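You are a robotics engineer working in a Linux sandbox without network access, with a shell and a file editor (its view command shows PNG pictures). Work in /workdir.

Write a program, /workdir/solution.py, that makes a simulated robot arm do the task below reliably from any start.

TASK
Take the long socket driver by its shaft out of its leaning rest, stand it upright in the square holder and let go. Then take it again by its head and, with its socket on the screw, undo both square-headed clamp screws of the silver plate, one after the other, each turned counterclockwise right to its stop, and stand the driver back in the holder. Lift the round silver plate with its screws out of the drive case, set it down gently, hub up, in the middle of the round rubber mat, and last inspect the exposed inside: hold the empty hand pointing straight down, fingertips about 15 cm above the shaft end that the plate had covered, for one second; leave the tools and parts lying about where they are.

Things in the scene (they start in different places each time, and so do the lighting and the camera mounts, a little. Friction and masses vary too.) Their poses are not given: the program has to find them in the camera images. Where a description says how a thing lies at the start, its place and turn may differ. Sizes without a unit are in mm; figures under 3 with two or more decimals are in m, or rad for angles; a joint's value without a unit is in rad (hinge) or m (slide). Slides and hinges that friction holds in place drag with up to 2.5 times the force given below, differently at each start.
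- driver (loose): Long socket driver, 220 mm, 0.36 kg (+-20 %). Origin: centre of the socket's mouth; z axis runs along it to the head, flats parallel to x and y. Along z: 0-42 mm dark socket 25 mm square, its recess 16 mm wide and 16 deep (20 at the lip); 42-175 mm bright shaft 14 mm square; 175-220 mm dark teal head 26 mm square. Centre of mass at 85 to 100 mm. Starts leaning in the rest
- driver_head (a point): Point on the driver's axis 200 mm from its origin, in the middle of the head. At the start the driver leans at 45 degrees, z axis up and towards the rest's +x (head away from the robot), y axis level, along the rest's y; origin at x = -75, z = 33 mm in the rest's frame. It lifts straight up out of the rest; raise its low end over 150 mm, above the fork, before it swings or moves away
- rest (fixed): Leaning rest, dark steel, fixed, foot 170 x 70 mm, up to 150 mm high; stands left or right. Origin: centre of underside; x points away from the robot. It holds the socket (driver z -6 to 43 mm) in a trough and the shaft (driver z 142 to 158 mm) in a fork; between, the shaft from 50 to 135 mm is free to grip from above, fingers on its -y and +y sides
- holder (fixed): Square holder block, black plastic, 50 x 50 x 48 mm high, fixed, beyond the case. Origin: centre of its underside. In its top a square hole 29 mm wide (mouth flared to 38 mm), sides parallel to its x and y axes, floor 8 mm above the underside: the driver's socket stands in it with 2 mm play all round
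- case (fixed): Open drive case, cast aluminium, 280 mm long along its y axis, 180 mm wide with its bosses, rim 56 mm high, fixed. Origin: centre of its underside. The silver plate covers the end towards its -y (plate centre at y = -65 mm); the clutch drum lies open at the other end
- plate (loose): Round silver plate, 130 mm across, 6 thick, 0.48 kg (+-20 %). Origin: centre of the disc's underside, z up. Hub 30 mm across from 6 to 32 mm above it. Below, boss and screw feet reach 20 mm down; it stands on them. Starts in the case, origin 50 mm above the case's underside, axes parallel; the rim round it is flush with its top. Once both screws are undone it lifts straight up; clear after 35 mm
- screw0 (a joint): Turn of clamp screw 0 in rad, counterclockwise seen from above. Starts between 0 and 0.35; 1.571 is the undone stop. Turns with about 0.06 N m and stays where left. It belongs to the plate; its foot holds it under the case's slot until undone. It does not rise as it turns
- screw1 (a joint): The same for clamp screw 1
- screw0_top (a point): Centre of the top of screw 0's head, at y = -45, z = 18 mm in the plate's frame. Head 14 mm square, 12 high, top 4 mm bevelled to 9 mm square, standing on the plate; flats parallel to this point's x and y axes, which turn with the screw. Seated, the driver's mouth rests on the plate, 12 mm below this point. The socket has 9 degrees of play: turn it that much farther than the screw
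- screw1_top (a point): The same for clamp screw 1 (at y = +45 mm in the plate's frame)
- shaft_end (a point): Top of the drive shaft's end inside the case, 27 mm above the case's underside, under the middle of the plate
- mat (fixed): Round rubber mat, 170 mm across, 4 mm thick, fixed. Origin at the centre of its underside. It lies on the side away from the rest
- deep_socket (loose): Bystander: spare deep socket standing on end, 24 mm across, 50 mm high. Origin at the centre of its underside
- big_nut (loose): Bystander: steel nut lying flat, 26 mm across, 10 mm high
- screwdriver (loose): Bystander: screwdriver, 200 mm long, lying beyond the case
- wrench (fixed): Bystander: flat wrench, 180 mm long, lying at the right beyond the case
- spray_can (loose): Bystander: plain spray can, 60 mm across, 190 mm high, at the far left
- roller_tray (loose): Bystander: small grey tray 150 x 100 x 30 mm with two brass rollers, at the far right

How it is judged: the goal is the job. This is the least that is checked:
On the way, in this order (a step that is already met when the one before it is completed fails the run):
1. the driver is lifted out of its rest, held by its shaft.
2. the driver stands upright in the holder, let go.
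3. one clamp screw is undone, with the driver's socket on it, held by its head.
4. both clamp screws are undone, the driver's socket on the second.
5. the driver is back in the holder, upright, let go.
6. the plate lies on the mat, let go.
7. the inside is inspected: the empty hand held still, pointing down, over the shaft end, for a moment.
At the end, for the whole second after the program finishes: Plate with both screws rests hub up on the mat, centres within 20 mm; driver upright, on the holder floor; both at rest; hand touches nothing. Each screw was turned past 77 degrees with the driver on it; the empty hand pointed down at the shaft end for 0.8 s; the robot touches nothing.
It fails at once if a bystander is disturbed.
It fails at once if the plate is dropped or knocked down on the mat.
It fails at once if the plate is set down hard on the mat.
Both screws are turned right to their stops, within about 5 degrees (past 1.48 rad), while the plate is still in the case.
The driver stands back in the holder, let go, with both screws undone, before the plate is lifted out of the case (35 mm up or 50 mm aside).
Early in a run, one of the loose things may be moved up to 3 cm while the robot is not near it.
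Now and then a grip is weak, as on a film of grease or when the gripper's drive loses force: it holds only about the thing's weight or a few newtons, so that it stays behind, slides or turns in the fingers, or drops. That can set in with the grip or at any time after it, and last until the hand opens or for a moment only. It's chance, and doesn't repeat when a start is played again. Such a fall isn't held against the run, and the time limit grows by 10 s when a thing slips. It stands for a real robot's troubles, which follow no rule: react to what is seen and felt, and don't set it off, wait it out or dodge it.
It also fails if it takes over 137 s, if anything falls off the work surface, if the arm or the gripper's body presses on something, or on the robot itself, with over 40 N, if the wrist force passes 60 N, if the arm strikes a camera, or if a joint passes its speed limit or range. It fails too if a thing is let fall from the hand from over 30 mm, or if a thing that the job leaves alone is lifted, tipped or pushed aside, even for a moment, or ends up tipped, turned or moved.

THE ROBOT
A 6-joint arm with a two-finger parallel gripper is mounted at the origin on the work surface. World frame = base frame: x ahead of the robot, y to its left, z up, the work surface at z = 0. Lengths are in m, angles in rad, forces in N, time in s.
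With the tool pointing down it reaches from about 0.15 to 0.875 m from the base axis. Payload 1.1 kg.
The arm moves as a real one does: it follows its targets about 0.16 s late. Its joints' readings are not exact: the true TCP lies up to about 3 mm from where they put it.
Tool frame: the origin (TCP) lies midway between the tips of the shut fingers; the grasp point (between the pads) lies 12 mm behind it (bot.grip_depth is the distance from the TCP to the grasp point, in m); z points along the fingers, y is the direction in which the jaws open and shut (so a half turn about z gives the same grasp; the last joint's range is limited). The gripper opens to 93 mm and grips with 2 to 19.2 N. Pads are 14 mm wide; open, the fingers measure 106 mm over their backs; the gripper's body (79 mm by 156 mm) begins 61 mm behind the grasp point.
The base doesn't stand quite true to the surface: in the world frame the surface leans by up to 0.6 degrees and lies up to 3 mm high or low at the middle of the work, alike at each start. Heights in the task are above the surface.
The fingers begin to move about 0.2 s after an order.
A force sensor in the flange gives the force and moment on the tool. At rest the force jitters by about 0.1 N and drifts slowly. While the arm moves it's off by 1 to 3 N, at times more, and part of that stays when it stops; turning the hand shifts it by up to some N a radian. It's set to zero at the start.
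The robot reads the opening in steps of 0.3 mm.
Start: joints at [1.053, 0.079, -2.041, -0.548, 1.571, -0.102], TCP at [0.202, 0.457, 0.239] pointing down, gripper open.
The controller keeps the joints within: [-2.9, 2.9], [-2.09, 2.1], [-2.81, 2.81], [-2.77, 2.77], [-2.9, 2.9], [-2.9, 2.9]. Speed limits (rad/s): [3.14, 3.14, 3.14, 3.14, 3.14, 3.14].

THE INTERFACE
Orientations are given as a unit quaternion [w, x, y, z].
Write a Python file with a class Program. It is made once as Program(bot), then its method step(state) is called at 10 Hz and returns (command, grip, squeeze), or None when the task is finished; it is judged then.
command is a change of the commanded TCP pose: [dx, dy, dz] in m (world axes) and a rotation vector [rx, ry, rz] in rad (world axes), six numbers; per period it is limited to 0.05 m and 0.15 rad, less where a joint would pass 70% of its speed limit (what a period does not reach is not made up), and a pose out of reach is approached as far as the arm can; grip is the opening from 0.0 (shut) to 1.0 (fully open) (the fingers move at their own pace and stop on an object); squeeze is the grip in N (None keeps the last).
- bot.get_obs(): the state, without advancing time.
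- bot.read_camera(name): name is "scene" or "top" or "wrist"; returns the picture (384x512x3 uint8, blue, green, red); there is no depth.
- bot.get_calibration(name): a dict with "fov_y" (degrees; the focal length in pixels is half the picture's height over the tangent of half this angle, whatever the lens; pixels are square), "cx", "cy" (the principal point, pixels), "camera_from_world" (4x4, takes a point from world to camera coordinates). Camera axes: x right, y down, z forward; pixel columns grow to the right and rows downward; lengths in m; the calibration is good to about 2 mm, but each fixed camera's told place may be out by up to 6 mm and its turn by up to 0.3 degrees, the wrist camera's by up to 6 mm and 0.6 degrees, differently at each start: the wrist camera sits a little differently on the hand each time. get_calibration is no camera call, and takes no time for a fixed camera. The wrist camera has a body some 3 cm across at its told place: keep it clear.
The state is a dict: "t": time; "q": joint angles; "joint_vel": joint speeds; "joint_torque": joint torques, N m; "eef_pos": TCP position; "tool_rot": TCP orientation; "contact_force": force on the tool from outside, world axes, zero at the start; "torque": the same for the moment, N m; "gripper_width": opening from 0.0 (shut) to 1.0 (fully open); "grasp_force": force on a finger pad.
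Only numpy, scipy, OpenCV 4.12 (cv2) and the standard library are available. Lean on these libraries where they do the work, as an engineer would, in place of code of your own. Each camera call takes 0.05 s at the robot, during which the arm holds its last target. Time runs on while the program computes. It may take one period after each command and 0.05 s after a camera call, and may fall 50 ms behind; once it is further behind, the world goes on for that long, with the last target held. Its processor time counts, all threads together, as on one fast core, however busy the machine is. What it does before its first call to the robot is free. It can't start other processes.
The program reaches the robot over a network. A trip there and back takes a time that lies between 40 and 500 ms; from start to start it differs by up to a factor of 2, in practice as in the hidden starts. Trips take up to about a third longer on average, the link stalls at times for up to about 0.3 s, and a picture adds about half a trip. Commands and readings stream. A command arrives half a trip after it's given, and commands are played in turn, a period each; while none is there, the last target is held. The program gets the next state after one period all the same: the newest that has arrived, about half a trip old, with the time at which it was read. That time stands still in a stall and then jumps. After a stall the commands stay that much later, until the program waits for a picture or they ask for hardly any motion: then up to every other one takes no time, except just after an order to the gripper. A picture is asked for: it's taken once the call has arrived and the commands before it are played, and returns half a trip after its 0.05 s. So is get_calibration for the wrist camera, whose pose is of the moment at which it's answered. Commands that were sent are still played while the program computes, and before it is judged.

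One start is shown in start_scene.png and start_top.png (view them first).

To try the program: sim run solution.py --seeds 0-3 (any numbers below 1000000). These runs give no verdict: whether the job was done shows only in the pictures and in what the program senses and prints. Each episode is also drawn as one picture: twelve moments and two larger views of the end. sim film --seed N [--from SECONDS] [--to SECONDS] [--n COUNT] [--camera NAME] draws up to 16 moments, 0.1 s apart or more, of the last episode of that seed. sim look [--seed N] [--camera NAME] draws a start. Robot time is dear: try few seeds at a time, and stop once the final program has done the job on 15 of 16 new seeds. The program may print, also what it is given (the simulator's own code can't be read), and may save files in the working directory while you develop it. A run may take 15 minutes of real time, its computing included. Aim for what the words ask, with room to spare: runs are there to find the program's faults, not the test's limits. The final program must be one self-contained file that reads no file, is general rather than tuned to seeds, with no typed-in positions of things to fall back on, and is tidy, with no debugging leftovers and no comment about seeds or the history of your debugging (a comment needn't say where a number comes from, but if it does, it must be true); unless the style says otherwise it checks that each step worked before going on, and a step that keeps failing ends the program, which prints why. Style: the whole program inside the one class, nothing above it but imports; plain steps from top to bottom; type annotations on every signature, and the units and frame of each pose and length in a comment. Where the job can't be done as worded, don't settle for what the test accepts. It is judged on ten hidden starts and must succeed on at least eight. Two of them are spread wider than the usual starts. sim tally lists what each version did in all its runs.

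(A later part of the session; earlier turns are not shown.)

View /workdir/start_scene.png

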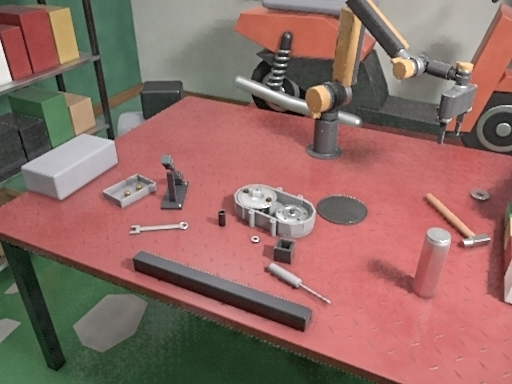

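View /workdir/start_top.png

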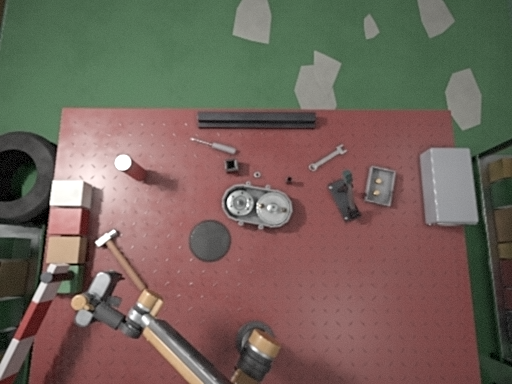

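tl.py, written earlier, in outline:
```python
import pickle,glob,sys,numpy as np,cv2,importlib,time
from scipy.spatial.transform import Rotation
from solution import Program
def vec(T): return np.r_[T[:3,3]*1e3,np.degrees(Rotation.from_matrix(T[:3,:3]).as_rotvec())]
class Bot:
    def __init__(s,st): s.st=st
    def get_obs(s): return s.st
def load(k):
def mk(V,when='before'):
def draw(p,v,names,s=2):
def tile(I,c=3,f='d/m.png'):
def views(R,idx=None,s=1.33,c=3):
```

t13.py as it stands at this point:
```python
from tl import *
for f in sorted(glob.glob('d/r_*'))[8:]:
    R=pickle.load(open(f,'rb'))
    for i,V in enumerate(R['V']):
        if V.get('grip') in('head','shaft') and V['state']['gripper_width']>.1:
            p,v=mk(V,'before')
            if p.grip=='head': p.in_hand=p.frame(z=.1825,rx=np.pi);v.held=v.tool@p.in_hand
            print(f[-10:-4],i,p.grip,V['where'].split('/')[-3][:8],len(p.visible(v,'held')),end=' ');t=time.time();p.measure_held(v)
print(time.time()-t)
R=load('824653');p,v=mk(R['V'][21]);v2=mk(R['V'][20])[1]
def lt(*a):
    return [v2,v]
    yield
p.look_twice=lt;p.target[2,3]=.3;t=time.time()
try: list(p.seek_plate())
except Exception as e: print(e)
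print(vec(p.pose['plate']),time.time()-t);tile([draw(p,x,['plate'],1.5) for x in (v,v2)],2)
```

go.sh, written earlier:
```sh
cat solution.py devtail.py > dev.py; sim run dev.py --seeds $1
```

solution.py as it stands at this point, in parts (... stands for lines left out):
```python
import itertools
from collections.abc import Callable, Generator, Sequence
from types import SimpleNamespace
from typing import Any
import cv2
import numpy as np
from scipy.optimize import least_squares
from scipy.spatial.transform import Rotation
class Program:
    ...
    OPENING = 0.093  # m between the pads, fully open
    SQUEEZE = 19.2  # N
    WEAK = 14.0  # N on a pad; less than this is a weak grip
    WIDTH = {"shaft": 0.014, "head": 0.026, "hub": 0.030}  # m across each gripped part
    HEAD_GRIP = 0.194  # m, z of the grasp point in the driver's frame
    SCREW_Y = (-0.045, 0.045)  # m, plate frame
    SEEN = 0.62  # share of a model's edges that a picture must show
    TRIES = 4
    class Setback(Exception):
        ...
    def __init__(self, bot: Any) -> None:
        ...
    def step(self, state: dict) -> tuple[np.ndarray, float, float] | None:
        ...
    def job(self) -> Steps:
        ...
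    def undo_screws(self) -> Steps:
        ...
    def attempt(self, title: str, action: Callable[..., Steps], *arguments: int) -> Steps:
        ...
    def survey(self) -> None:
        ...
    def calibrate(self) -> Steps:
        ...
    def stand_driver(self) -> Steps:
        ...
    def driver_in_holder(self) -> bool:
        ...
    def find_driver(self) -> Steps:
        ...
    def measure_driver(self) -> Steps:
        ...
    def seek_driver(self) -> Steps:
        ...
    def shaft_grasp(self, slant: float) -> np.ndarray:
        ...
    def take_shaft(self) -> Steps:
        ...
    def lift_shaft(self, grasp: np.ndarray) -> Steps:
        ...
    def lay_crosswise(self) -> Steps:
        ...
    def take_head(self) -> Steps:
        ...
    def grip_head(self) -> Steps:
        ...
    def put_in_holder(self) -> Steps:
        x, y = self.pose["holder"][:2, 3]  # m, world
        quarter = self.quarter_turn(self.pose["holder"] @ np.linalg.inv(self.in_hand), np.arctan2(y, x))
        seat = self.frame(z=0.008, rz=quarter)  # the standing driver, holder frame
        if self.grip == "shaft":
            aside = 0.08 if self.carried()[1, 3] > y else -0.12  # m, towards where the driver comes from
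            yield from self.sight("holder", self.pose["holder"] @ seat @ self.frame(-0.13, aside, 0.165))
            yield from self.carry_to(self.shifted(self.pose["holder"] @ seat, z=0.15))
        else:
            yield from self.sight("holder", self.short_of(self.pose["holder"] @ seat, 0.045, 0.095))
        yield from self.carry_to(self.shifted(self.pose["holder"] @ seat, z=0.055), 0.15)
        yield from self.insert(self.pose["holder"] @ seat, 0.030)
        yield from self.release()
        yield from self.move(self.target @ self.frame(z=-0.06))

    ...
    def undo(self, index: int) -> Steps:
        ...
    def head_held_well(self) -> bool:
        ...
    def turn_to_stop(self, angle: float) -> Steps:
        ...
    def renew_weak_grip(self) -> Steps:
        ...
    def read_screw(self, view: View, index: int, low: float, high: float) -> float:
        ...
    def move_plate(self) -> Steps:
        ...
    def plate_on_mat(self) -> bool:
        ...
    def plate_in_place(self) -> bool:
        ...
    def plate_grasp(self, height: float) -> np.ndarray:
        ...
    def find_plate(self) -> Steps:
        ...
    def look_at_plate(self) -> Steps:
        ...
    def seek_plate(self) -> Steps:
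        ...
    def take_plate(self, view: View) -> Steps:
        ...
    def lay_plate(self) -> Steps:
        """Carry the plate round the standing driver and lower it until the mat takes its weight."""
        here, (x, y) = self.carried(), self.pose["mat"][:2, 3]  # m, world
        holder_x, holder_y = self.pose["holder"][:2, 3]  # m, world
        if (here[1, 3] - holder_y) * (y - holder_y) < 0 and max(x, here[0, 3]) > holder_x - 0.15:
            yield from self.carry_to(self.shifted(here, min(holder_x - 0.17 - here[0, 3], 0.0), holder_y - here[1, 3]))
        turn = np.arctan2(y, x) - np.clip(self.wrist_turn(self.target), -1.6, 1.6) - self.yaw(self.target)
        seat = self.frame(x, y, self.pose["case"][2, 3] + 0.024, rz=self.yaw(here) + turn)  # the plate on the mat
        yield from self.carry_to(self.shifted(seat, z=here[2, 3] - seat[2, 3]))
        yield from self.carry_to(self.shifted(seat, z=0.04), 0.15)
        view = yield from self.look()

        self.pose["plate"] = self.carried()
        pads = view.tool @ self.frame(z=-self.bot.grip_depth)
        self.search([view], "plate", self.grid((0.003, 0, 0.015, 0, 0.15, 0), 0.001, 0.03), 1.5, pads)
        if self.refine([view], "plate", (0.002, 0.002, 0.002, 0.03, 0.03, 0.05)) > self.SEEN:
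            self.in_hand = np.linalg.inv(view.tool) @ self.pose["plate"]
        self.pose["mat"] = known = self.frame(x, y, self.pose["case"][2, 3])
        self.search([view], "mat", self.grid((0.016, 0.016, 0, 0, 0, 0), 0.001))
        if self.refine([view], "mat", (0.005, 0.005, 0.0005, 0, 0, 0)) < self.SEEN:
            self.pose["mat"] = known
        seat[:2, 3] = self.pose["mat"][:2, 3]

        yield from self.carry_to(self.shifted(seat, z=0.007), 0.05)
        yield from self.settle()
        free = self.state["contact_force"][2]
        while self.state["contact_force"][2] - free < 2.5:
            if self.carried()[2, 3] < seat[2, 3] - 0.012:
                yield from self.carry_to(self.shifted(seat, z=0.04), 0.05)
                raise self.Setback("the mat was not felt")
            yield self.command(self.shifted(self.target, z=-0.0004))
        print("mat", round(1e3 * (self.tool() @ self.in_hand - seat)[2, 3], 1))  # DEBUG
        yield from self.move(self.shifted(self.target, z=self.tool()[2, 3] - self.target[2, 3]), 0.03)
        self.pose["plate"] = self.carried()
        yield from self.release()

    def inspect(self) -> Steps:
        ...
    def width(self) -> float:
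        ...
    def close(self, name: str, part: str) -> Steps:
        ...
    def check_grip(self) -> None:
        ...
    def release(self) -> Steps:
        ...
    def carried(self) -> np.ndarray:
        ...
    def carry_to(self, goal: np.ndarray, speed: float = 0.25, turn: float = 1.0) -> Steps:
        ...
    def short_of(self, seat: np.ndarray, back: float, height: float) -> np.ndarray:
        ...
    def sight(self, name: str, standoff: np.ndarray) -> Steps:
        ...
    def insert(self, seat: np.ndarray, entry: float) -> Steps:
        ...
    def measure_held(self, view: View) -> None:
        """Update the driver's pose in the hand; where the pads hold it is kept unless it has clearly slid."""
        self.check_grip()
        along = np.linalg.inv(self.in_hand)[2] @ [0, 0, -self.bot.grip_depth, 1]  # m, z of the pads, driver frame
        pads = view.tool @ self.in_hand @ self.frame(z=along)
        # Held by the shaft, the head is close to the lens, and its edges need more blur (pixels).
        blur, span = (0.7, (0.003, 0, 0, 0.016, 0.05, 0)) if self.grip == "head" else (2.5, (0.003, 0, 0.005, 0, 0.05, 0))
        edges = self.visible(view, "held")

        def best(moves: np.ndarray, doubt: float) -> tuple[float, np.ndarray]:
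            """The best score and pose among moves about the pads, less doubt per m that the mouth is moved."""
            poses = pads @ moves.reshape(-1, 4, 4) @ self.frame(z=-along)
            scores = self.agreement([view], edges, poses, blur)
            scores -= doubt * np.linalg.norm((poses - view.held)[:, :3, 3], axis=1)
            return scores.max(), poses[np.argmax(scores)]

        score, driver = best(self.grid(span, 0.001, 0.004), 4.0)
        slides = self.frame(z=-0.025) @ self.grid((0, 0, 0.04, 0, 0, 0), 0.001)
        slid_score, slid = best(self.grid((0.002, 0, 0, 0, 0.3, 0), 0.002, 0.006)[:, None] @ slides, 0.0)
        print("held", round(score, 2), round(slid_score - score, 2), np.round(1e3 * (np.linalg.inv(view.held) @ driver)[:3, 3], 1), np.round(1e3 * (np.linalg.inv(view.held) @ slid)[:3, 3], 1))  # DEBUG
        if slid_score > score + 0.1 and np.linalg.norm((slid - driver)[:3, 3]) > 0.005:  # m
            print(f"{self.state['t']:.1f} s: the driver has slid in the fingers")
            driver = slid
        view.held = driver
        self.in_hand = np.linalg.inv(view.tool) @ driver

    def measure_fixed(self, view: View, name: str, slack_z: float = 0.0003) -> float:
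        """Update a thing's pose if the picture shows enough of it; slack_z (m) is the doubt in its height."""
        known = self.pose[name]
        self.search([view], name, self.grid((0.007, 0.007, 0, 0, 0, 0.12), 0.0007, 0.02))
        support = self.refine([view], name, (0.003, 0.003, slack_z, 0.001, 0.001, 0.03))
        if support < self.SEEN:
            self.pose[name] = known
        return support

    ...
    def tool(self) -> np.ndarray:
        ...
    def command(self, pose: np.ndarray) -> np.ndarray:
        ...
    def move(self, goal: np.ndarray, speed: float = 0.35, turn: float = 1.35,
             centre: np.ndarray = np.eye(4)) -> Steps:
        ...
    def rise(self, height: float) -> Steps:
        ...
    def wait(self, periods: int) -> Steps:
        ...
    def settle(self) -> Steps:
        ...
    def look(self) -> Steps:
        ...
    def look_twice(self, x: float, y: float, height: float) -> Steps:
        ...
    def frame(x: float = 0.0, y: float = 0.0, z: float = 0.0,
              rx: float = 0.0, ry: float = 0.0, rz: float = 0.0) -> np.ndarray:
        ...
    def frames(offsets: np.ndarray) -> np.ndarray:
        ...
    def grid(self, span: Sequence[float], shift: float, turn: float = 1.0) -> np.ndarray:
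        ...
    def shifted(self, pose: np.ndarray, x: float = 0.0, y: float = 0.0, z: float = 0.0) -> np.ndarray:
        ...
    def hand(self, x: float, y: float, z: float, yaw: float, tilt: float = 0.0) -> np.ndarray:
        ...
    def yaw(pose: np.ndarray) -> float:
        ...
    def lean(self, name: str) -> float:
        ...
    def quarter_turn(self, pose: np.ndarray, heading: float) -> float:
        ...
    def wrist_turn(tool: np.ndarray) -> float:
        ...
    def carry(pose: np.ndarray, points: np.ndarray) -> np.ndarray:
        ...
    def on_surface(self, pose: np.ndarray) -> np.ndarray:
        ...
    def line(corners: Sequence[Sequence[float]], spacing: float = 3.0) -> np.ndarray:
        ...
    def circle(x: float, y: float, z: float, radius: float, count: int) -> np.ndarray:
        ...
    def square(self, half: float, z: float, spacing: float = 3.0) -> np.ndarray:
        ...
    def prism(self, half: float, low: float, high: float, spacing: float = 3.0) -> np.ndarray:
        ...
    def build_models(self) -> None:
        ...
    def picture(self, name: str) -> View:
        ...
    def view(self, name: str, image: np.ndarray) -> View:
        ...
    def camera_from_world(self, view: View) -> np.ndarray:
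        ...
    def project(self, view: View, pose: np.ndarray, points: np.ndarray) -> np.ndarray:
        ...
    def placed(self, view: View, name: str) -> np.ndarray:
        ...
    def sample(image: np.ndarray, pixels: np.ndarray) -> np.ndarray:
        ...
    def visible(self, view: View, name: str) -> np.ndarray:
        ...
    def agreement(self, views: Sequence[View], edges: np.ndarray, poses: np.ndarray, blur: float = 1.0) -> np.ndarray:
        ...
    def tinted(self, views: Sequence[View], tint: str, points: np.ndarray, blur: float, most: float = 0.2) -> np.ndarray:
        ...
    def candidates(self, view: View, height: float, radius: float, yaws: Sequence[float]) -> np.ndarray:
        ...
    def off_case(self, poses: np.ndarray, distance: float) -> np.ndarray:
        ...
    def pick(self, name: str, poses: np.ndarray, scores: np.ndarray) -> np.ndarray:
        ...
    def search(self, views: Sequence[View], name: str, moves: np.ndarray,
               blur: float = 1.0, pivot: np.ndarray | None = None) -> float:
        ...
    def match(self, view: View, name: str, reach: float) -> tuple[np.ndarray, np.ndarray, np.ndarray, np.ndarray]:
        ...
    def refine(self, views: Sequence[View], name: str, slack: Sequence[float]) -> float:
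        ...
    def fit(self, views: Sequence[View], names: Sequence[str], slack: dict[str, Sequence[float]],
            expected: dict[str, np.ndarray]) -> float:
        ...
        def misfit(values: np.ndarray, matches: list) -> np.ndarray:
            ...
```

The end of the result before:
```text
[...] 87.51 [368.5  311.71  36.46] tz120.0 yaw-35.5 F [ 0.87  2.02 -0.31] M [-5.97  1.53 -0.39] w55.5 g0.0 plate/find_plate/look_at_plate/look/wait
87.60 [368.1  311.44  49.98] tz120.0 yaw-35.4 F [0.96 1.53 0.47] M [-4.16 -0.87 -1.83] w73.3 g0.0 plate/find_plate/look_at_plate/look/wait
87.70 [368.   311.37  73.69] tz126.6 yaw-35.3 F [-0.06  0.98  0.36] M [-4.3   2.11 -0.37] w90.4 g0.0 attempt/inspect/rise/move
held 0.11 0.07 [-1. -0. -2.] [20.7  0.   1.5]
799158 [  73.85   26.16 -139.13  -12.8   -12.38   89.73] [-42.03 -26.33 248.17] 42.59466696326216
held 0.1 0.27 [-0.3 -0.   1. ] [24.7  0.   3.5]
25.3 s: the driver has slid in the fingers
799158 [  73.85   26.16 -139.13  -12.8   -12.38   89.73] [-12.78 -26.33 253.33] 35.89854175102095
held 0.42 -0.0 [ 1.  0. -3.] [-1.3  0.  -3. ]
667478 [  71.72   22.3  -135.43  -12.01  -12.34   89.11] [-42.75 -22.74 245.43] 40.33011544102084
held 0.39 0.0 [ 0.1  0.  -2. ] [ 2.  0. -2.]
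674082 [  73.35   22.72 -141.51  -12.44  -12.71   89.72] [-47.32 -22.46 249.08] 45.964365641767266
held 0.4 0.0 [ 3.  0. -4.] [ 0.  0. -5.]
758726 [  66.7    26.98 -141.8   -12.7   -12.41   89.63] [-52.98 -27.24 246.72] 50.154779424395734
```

```bash
cd /workdir && cat > t14.py <<'E'
from tl import *
I=[]
for f in sorted(glob.glob('d/r_*'))[8:]:
    R=pickle.load(open(f,'rb'))
    for i,V in enumerate(R['V']):
        if V.get('grip')=='shaft' and V['state']['gripper_width']>.1:
            p,v=mk(V,'before')
            along = np.linalg.inv(p.in_hand)[2] @ [0, 0, -.0115, 1]
            pads=v.held@p.frame(z=along);h0=v.held
            mv=(p.grid((.002,.001,0,0,.3,0),.001,.01)[:,None]@p.frame(z=-.025)@p.grid((0,0,.04,0,0,0),.002)).reshape(-1,4,4)
            poses=pads@mv@p.frame(z=-along);o=[]
            for it in range(2):
                e=p.visible(v,'held');sc=p.agreement([v],e,poses,2.5);k=sc.argmax();v.held=poses[k];o+=[len(e),round(sc[k],2),vec(np.linalg.inv(h0)@v.held)]
            print(f[-10:-4],i,*o)
            I.append(draw(p,v,['held'],1))
tile(I,4)
E
python3 t14.py
```

View /workdir/d/m.png

```text
904535 5 76 0.36 [-0.06  1.   -0.99  0.    0.57  0.  ] 82 0.34 [ 2.  1. -1.  0.  0.  0.]
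950497 5 84 0.39 [ 0.94  1.   -0.99 -0.    0.57 -0.  ] 91 0.37 [ 0.94  0.   -0.99 -0.    0.57 -0.  ]
954968 5 63 0.4 [-3.12 -1.   -0.98 -0.    1.15 -0.  ] 63 0.39 [-3.12 -1.   -0.98 -0.    1.15 -0.  ]
965882 5 69 0.42 [ 5.31 -0.   -4.95 -0.   -1.72  0.  ] 82 0.43 [ 4.25 -1.   -2.95 -0.   -1.72  0.  ]
814958 5 119 0.22 [ 35.31  -1.    -5.81   0.   -17.19  -0.  ] 65 0.19 [  2.   1. -23.  -0.  -0.  -0.]
814958 12 60 0.42 [-1.12  1.   -2.99 -0.    0.57 -0.  ] 57 0.43 [-1.12  1.   -2.99 -0.    0.57 -0.  ]
815249 5 63 0.41 [ 2.  0. -3. -0. -0. -0.] 70 0.41 [ 2.  0. -3. -0. -0. -0.]
816893 5 68 0.43 [ 5.31  0.   -4.95  0.   -1.72 -0.  ] 75 0.43 [ 5.31  0.   -4.95  0.   -1.72 -0.  ]
824653 5 78 0.4 [ 0.92  1.   -2.99 -0.    0.57  0.  ] 85 0.39 [-1.16  1.   -2.98 -0.    1.15  0.  ]
667478 5 68 0.44 [ 1.  0. -3.  0. -0.  0.] 71 0.42 [ 1.  0. -3.  0. -0.  0.]
674082 5 78 0.42 [ 0.92  1.   -2.99 -0.    0.57  0.  ] 85 0.41 [ 0.92  1.   -2.99 -0.    0.57  0.  ]
758726 5 56 0.4 [-0.2   0.   -4.98 -0.    1.15  0.  ] 61 0.38 [-0.2   0.   -4.98 -0.    1.15  0.  ]
799158 5 63 0.17 [ 28.79   1.     0.63  -0.   -14.9    0.  ] 73 0.35 [ 24.19   0.     1.79  -0.   -13.18   0.  ]
799158 6 63 0.35 [ 23.12  -0.     3.33   0.   -12.03  -0.  ] 86 0.48 [ 21.08   0.     3.12   0.   -11.46  -0.  ]
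```

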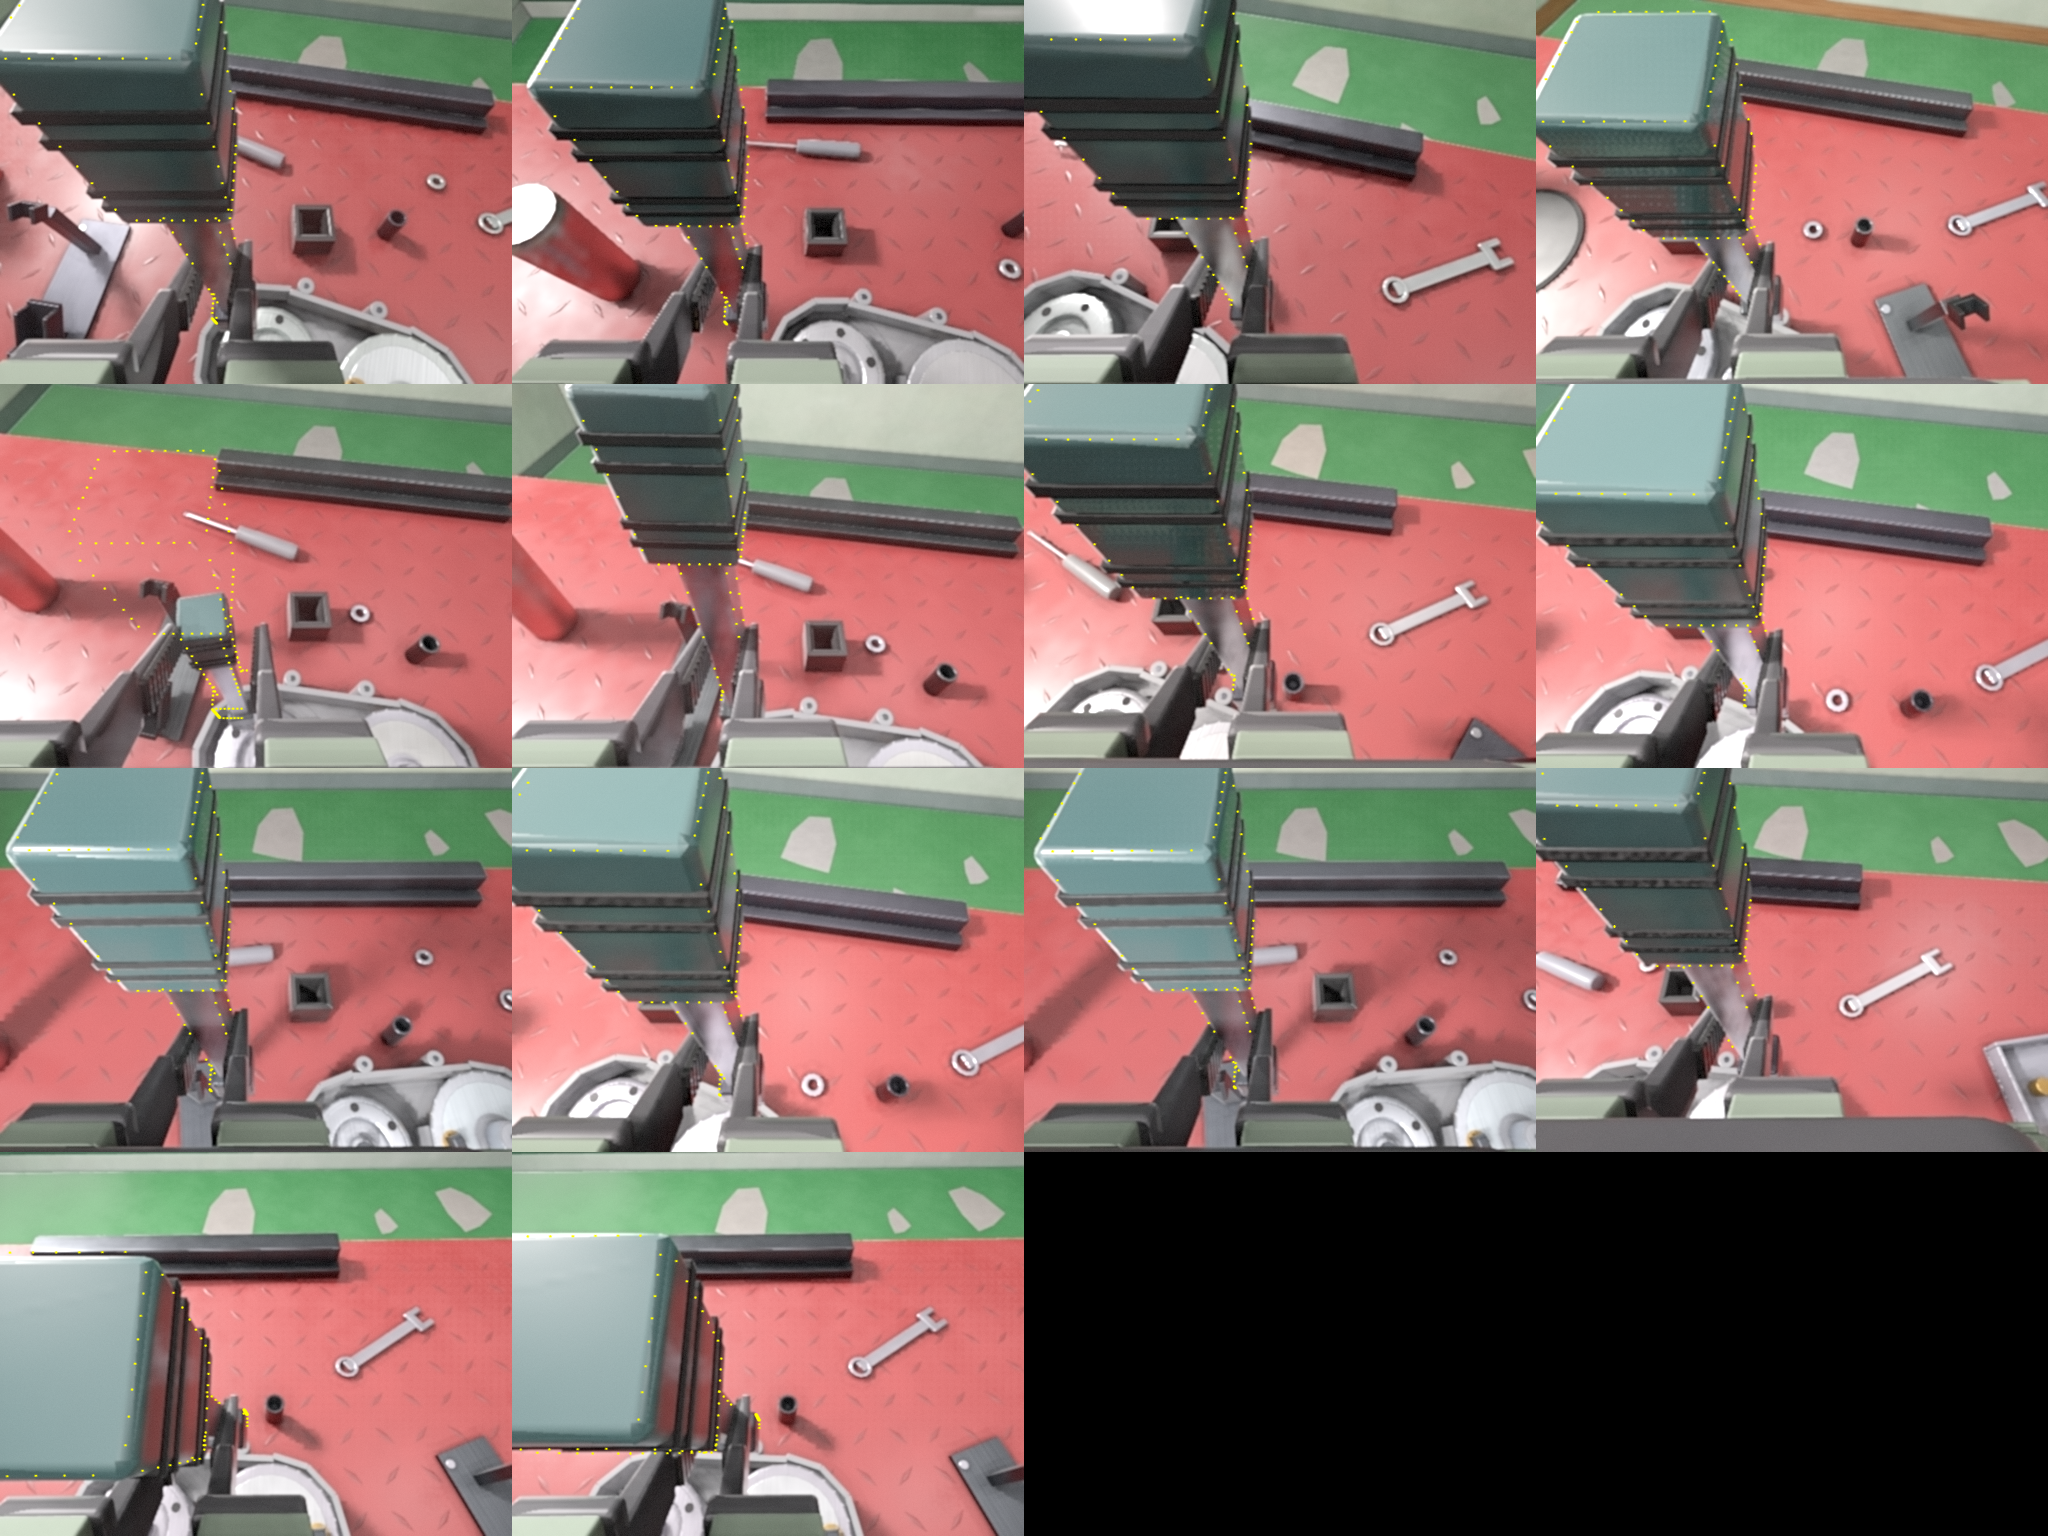

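```bash
cd /workdir && cat > ed.py <<'E'
s=open('solution.py').read()
def rep(a,b,n=1):
    global s
    assert s.count(a)==n,(a,s.count(a)); s=s.replace(a,b)
def between(a,b,new):
    global s
    i=s.index(a);j=s.index(b,i); s=s[:i]+new+s[j:]
rep('''            aside = 0.08 if self.carried()[1, 3] > y else -0.12  # m, towards where the driver comes from
            yield from self.sight("holder", self.pose["holder"] @ seat @ self.frame(-0.13, aside, 0.165))
''','''            # The head fills the left half of the picture, so the holder is sighted from the left.
            yield from self.sight("holder", self.pose["holder"] @ seat @ self.frame(-0.13, 0.07, 0.165))
''')
between('''        edges = self.visible(view, "held")''','    def measure_fixed','''
        def shift_to_best(moves: np.ndarray, doubt: float) -> float:
            """Apply the best of some moves about the pads; its score is less by doubt per m that the mouth moves."""
            poses = pads @ moves @ self.frame(z=-along)
            scores = self.agreement([view], self.visible(view, "held"), poses, blur)
            scores -= doubt * np.linalg.norm((poses - view.held)[:, :3, 3], axis=1)
            view.held = poses[np.argmax(scores)]
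            return scores.max()

        score, steady = shift_to_best(self.grid(span, 0.001, 0.004), 4.0), view.held
        swings = self.grid((0.001, 0.001, 0, 0, 0.3, 0), 0.001, 0.01)
        slides = (swings[:, None] @ self.frame(z=-0.025) @ self.grid((0, 0, 0.04, 0, 0, 0), 0.002)).reshape(-1, 4, 4)
        shift_to_best(slides, 0.0)  # the second pass knows which edges a slid driver shows
        gain = shift_to_best(slides, 0.0) - score
        print("held", round(score, 2), round(gain, 2), np.round(1e3 * (np.linalg.inv(view.tool @ self.in_hand) @ steady)[:3, 3], 1), np.round(1e3 * (np.linalg.inv(steady) @ view.held)[:3, 3], 1))  # DEBUG
        if gain > 0.1 and np.linalg.norm((view.held - steady)[:3, 3]) > 0.005:  # m
            print(f"{self.state['t']:.1f} s: the driver has slid in the fingers")
        else:
            view.held = steady
        self.in_hand = np.linalg.inv(view.tool) @ view.held

''')
rep('self.shifted(seat, z=0.007), 0.05','self.shifted(seat, z=0.006), 0.05')
rep('z=-0.0004','z=-0.00025')
open('solution.py','w').write(s)
E
python3 ed.py; sed -i '/^R=load/,$d' t13.py; sed -i 's/\[8:\]/[12:]/' t13.py; python3 t13.py | grep -v "^8[12]....* head"
echo "[dict(where='undo/sight/carry_to',at=8,kind='open',len=8)]" > inj/a
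echo "[dict(where='lay_plate',at=10,kind='open',len=8)]" > inj/b
echo "[dict(where='turn_to_stop',at=8,kind='weak',len=200)]" > inj/c
sh go.sh 26-28
```

```text
814958 5 shaft stand_dr 119 held -0.0 0.19 [7.3 0.  2.1] [ -8.4  -0.  -22.7]
17.7 s: the driver has slid in the fingers
814958 12 shaft stand_dr 60 held 0.38 0.05 [-1.1  0.   1. ] [-0.1  1.  -4. ]
815249 5 shaft stand_dr 63 held 0.4 -0.01 [ 2.4  0.  -3. ] [-2.5  0.   0. ]
816893 5 shaft stand_dr 68 held 0.41 0.02 [ 5.5  0.  -4.9] [-2.3  0.   0. ]
824653 5 shaft stand_dr 78 held 0.39 0.01 [ 0.6 -0.  -1. ] [-1.7  1.  -2. ]
667478 5 shaft put_in_h 68 held 0.42 -0.01 [ 1.  0. -3.] [-0.  0.  0.]
667478 7 head undo 173 held 0.58 0.0 [-0.6 -0.8  0. ] [ 0.6 -0.2 -1. ]
667478 8 head undo 173 held 0.51 0.01 [-0.6 -1.6  0. ] [0.6 0.5 1. ]
667478 9 head put_in_h 173 held 0.64 0.01 [-1.2 -0.8  0. ] [ 1.2 -0.2  3. ]
674082 5 shaft put_in_h 78 held 0.39 0.01 [ 0.1  0.  -2. ] [-1.3  1.  -1. ]
674082 7 head undo 180 held 0.49 -0.0 [-2.2  0.   0. ] [ 0.3  0.  -1. ]
674082 8 head undo 172 held 0.61 0.02 [-2.4 -0.   0. ] [-0.5 -0.  -3. ]
674082 9 head put_in_h 172 held 0.61 -0.02 [-4.2  0.8  0. ] [-0.7  0.2 -3. ]
758726 5 shaft put_in_h 56 held 0.4 -0.05 [ 3.  0. -4.] [-5.3  0.  -1. ]
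758726 7 head undo 177 held 0.48 0.02 [-1.6  0.8  0. ] [-0.3 -0.8 -1. ]
758726 8 head undo 177 held 0.58 0.02 [0.2 0.8 0. ] [-1.2  0.2 -3. ]
758726 9 head put_in_h 169 held 0.5 0.04 [-2.4  0.8  0. ] [-0.5 -0.8 -3. ]
799158 5 shaft put_in_h 63 held 0.11 0.24 [-1. -0. -2.] [25.2  0.   3.8]
18.8 s: the driver has slid in the fingers
799158 6 shaft put_in_h 63 held 0.1 0.38 [-0.3 -0.   1. ] [21.4  0.   2.4]
25.3 s: the driver has slid in the fingers
799158 8 head undo 179 held 0.54 -0.02 [-2.6 -0.8  0. ] [-0.3  0.8  1. ]
799158 9 head undo 179 held 0.54 -0.01 [-3.4 -0.8  0. ] [ 0.5 -0.2  1. ]
799158 10 head put_in_h 179 held 0.67 0.0 [-4.2  0.   0. ] [-0.6  0.  -1. ]
0.07360529899597168
seed 26: ran (105.88 s, 1.34 s of it while the program computed)
  peaks (forces smoothed over 0.04 s; joint_speed as a share of its limit): {'wrist_N': 9.6, 'joint_speed': 0.65}
  printed:
    d/r_1799216462209368.pkl
    held 0.39 0.0 [-0.3 -0.  -1. ] [0.3 0.  0. ]
    insert shaft 0.0015 -0.2 30.0 [ 1.7 -0.8]
    insert shaft 0.004 2.1 -0.8 [ 1.9 -2. ]
    insert shaft 0.007 10.1 -0.9 [ 0.6 -3.1]
    held 0.49 -0.01 [-2.  0.  0.] [-0.9 -0.   1. ]
    insert head 0.0015 -0.3 6.3 [ 0.1 -0.6]
    insert head 0.004 9.0 1.4 [-1.7  0.9]
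    turn [1.5, 0.16, 0.13, 25.98]
    held 0.57 0.01 [-1.6 -0.   0. ] [-0.3  0.  -1. ]
    insert head 0.0015 -0.4 6.3 [ 0.3 -0.3]
    insert head 0.004 10.2 2.0 [-2.3  1.6]
    turn [1.38, 0.19, 0.11, 25.71]
    held 0.62 0.01 [-0.6 -0.   0. ] [-0.3  0.   1. ]
    insert head 0.0015 -0.1 29.8 [-0.  -0.1]
    insert head 0.004 5.0 0.1 [-0.8  0.2]
    screws [-1.5 -1.5]
    lift -0.08 5.5
    INJECT 74.4 {'where': 'lay_plate', 'at': 10, 'kind': 'open', 'len': 8, 'n': 10, 'on': 1, 'left': 8}
    76.6 s, moving the plate to the mat: the hub slipped out of the fingers
    lift 0.0 4.0
    mat 2.1
    Done.
seed 27: ran (103.31 s, 1.05 s of it while the program computed)
  peaks (forces smoothed over 0.04 s; joint_speed as a share of its limit): {'wrist_N': 14.7, 'joint_speed': 0.63}
  printed:
    d/r_1799216462292651.pkl
    held 0.37 0.05 [ 0.8 -0.  -5. ] [ 0.5 -0.  -0. ]
    insert shaft 0.0015 -0.8 29.7 [-1.9 -2.5]
    insert shaft 0.004 4.0 -0.2 [-3.1 -3.2]
    held 0.6 -0.01 [-1.   0.8  0. ] [ 1.  -0.8  1. ]
    insert head 0.0015 0.1 6.3 [-4.7 -2.5]
    insert head 0.004 8.2 1.1 [-5.3 -3. ]
    INJECT 38.1 {'where': 'turn_to_stop', 'at': 8, 'kind': 'weak', 'len': 200, 'n': 8, 'on': 1, 'left': 200}
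    turn [1.54, 0.08, -0.11, 29.77]
    42.7 s: renewing a weak grip
    45.5 s, undoing screw 1: the screw was not felt to reach its stop
    held 0.39 0.01 [-0.8  0.8  0. ] [-0.1 -0.8  1. ]
    insert head 0.0015 0.0 6.1 [-5.8 -2.6]
    insert head 0.004 4.4 -0.1 [-6.  -3.1]
    turn [0.21, 0.22, -0.08, 27.07]
    held 0.47 0.01 [-1.6  0.8  0. ] [-0.3 -0.8  1. ]
    insert head 0.0015 -0.2 6.1 [-3.1 -2.4]
    insert head 0.004 7.3 0.6 [-4.  -1.5]
    turn [1.24, 0.17, 0.08, 27.34]
    held 0.54 -0.05 [ 0.8 -2.3  0. ] [-1.8  1.4 -3. ]
    insert head 0.0015 0.1 30.1 [-2.6 -4.2]
    insert head 0.004 1.2 -1.2 [-2.  -5.3]
    insert head 0.007 9.1 -1.2 [-3.4 -5. ]
    screws [-2.6 -0.3]
    lift -0.06 4.7
    mat 1.7
    Done.
seed 28: ran (138.18 s, 1.67 s of it while the program computed)
  peaks (forces smoothed over 0.04 s; joint_speed as a share of its limit): {'wrist_N': 11.61, 'joint_speed': 0.69}
  printed:
    d/r_1799216462169760.pkl
    15.4 s, standing the driver in the holder: poor grip on the shaft: 13.8 mm, 13.1 N
    held 0.39 0.0 [-0.  0. -1.] [-0.  0.  0.]
    insert shaft 0.0015 0.3 29.9 [-3.5 -0.4]
    insert shaft 0.004 0.5 -1.8 [-2.3 -0.9]
    insert shaft 0.007 5.5 -2.7 [-4.9 -0.8]
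    INJECT 37.6 {'where': 'undo/sight/carry_to', 'at': 8, 'kind': 'open', 'len': 8, 'n': 8, 'on': 1, 'left': 8}
    held 0.04 0.15 [ 0.6 -3.1  0. ] [ -5.9   3.  -55. ]
    38.9 s: the driver has slid in the fingers
    38.9 s, undoing screw 1: the head has to be gripped afresh
    39.7 s, undoing screw 1: the head slipped out of the fingers
    held 0.34 0.03 [0.3 0.  2. ] [ 0.7  1.  -1. ]
    insert shaft 0.0015 -0.0 29.9 [-4.9 -2.3]
    insert shaft 0.004 5.7 0.4 [-6.6 -4.5]
    held 0.56 0.01 [-0.6 -0.   0. ] [-0.4 -0.  -1. ]
    insert head 0.0015 0.1 6.4 [-2.  -0.7]
    insert head 0.004 6.7 0.8 [-2.3 -1.4]
    turn [1.24, 0.23, 0.08, 26.52]
    held 0.59 -0.02 [ 0.8 -0.8  0. ] [ 0.2 -0.2  3. ]
    insert head 0.0015 0.1 6.2 [-1.9 -1.5]
    insert head 0.004 9.6 1.5 [-2.5 -0.3]
    turn [1.24, 0.24, 0.15, 26.25]
    held 0.5 -0.04 [-0.8  0.8  0. ] [-0.2  0.2 -1. ]
    insert head 0.0015 0.2 30.2 [-2.1 -0.8]
    insert head 0.004 3.9 0.1 [-2.6 -1.1]
    screws [-0.3 -0.3]
    lift -0.13 5.6
    mat 1.6
    Done.
seed 26 drawn, picture: /workdir/pics/film_39_26.png
seed 27 drawn, picture: /workdir/pics/film_39_27.png
seed 28 drawn, picture: /workdir/pics/film_39_28.png
3 run
```

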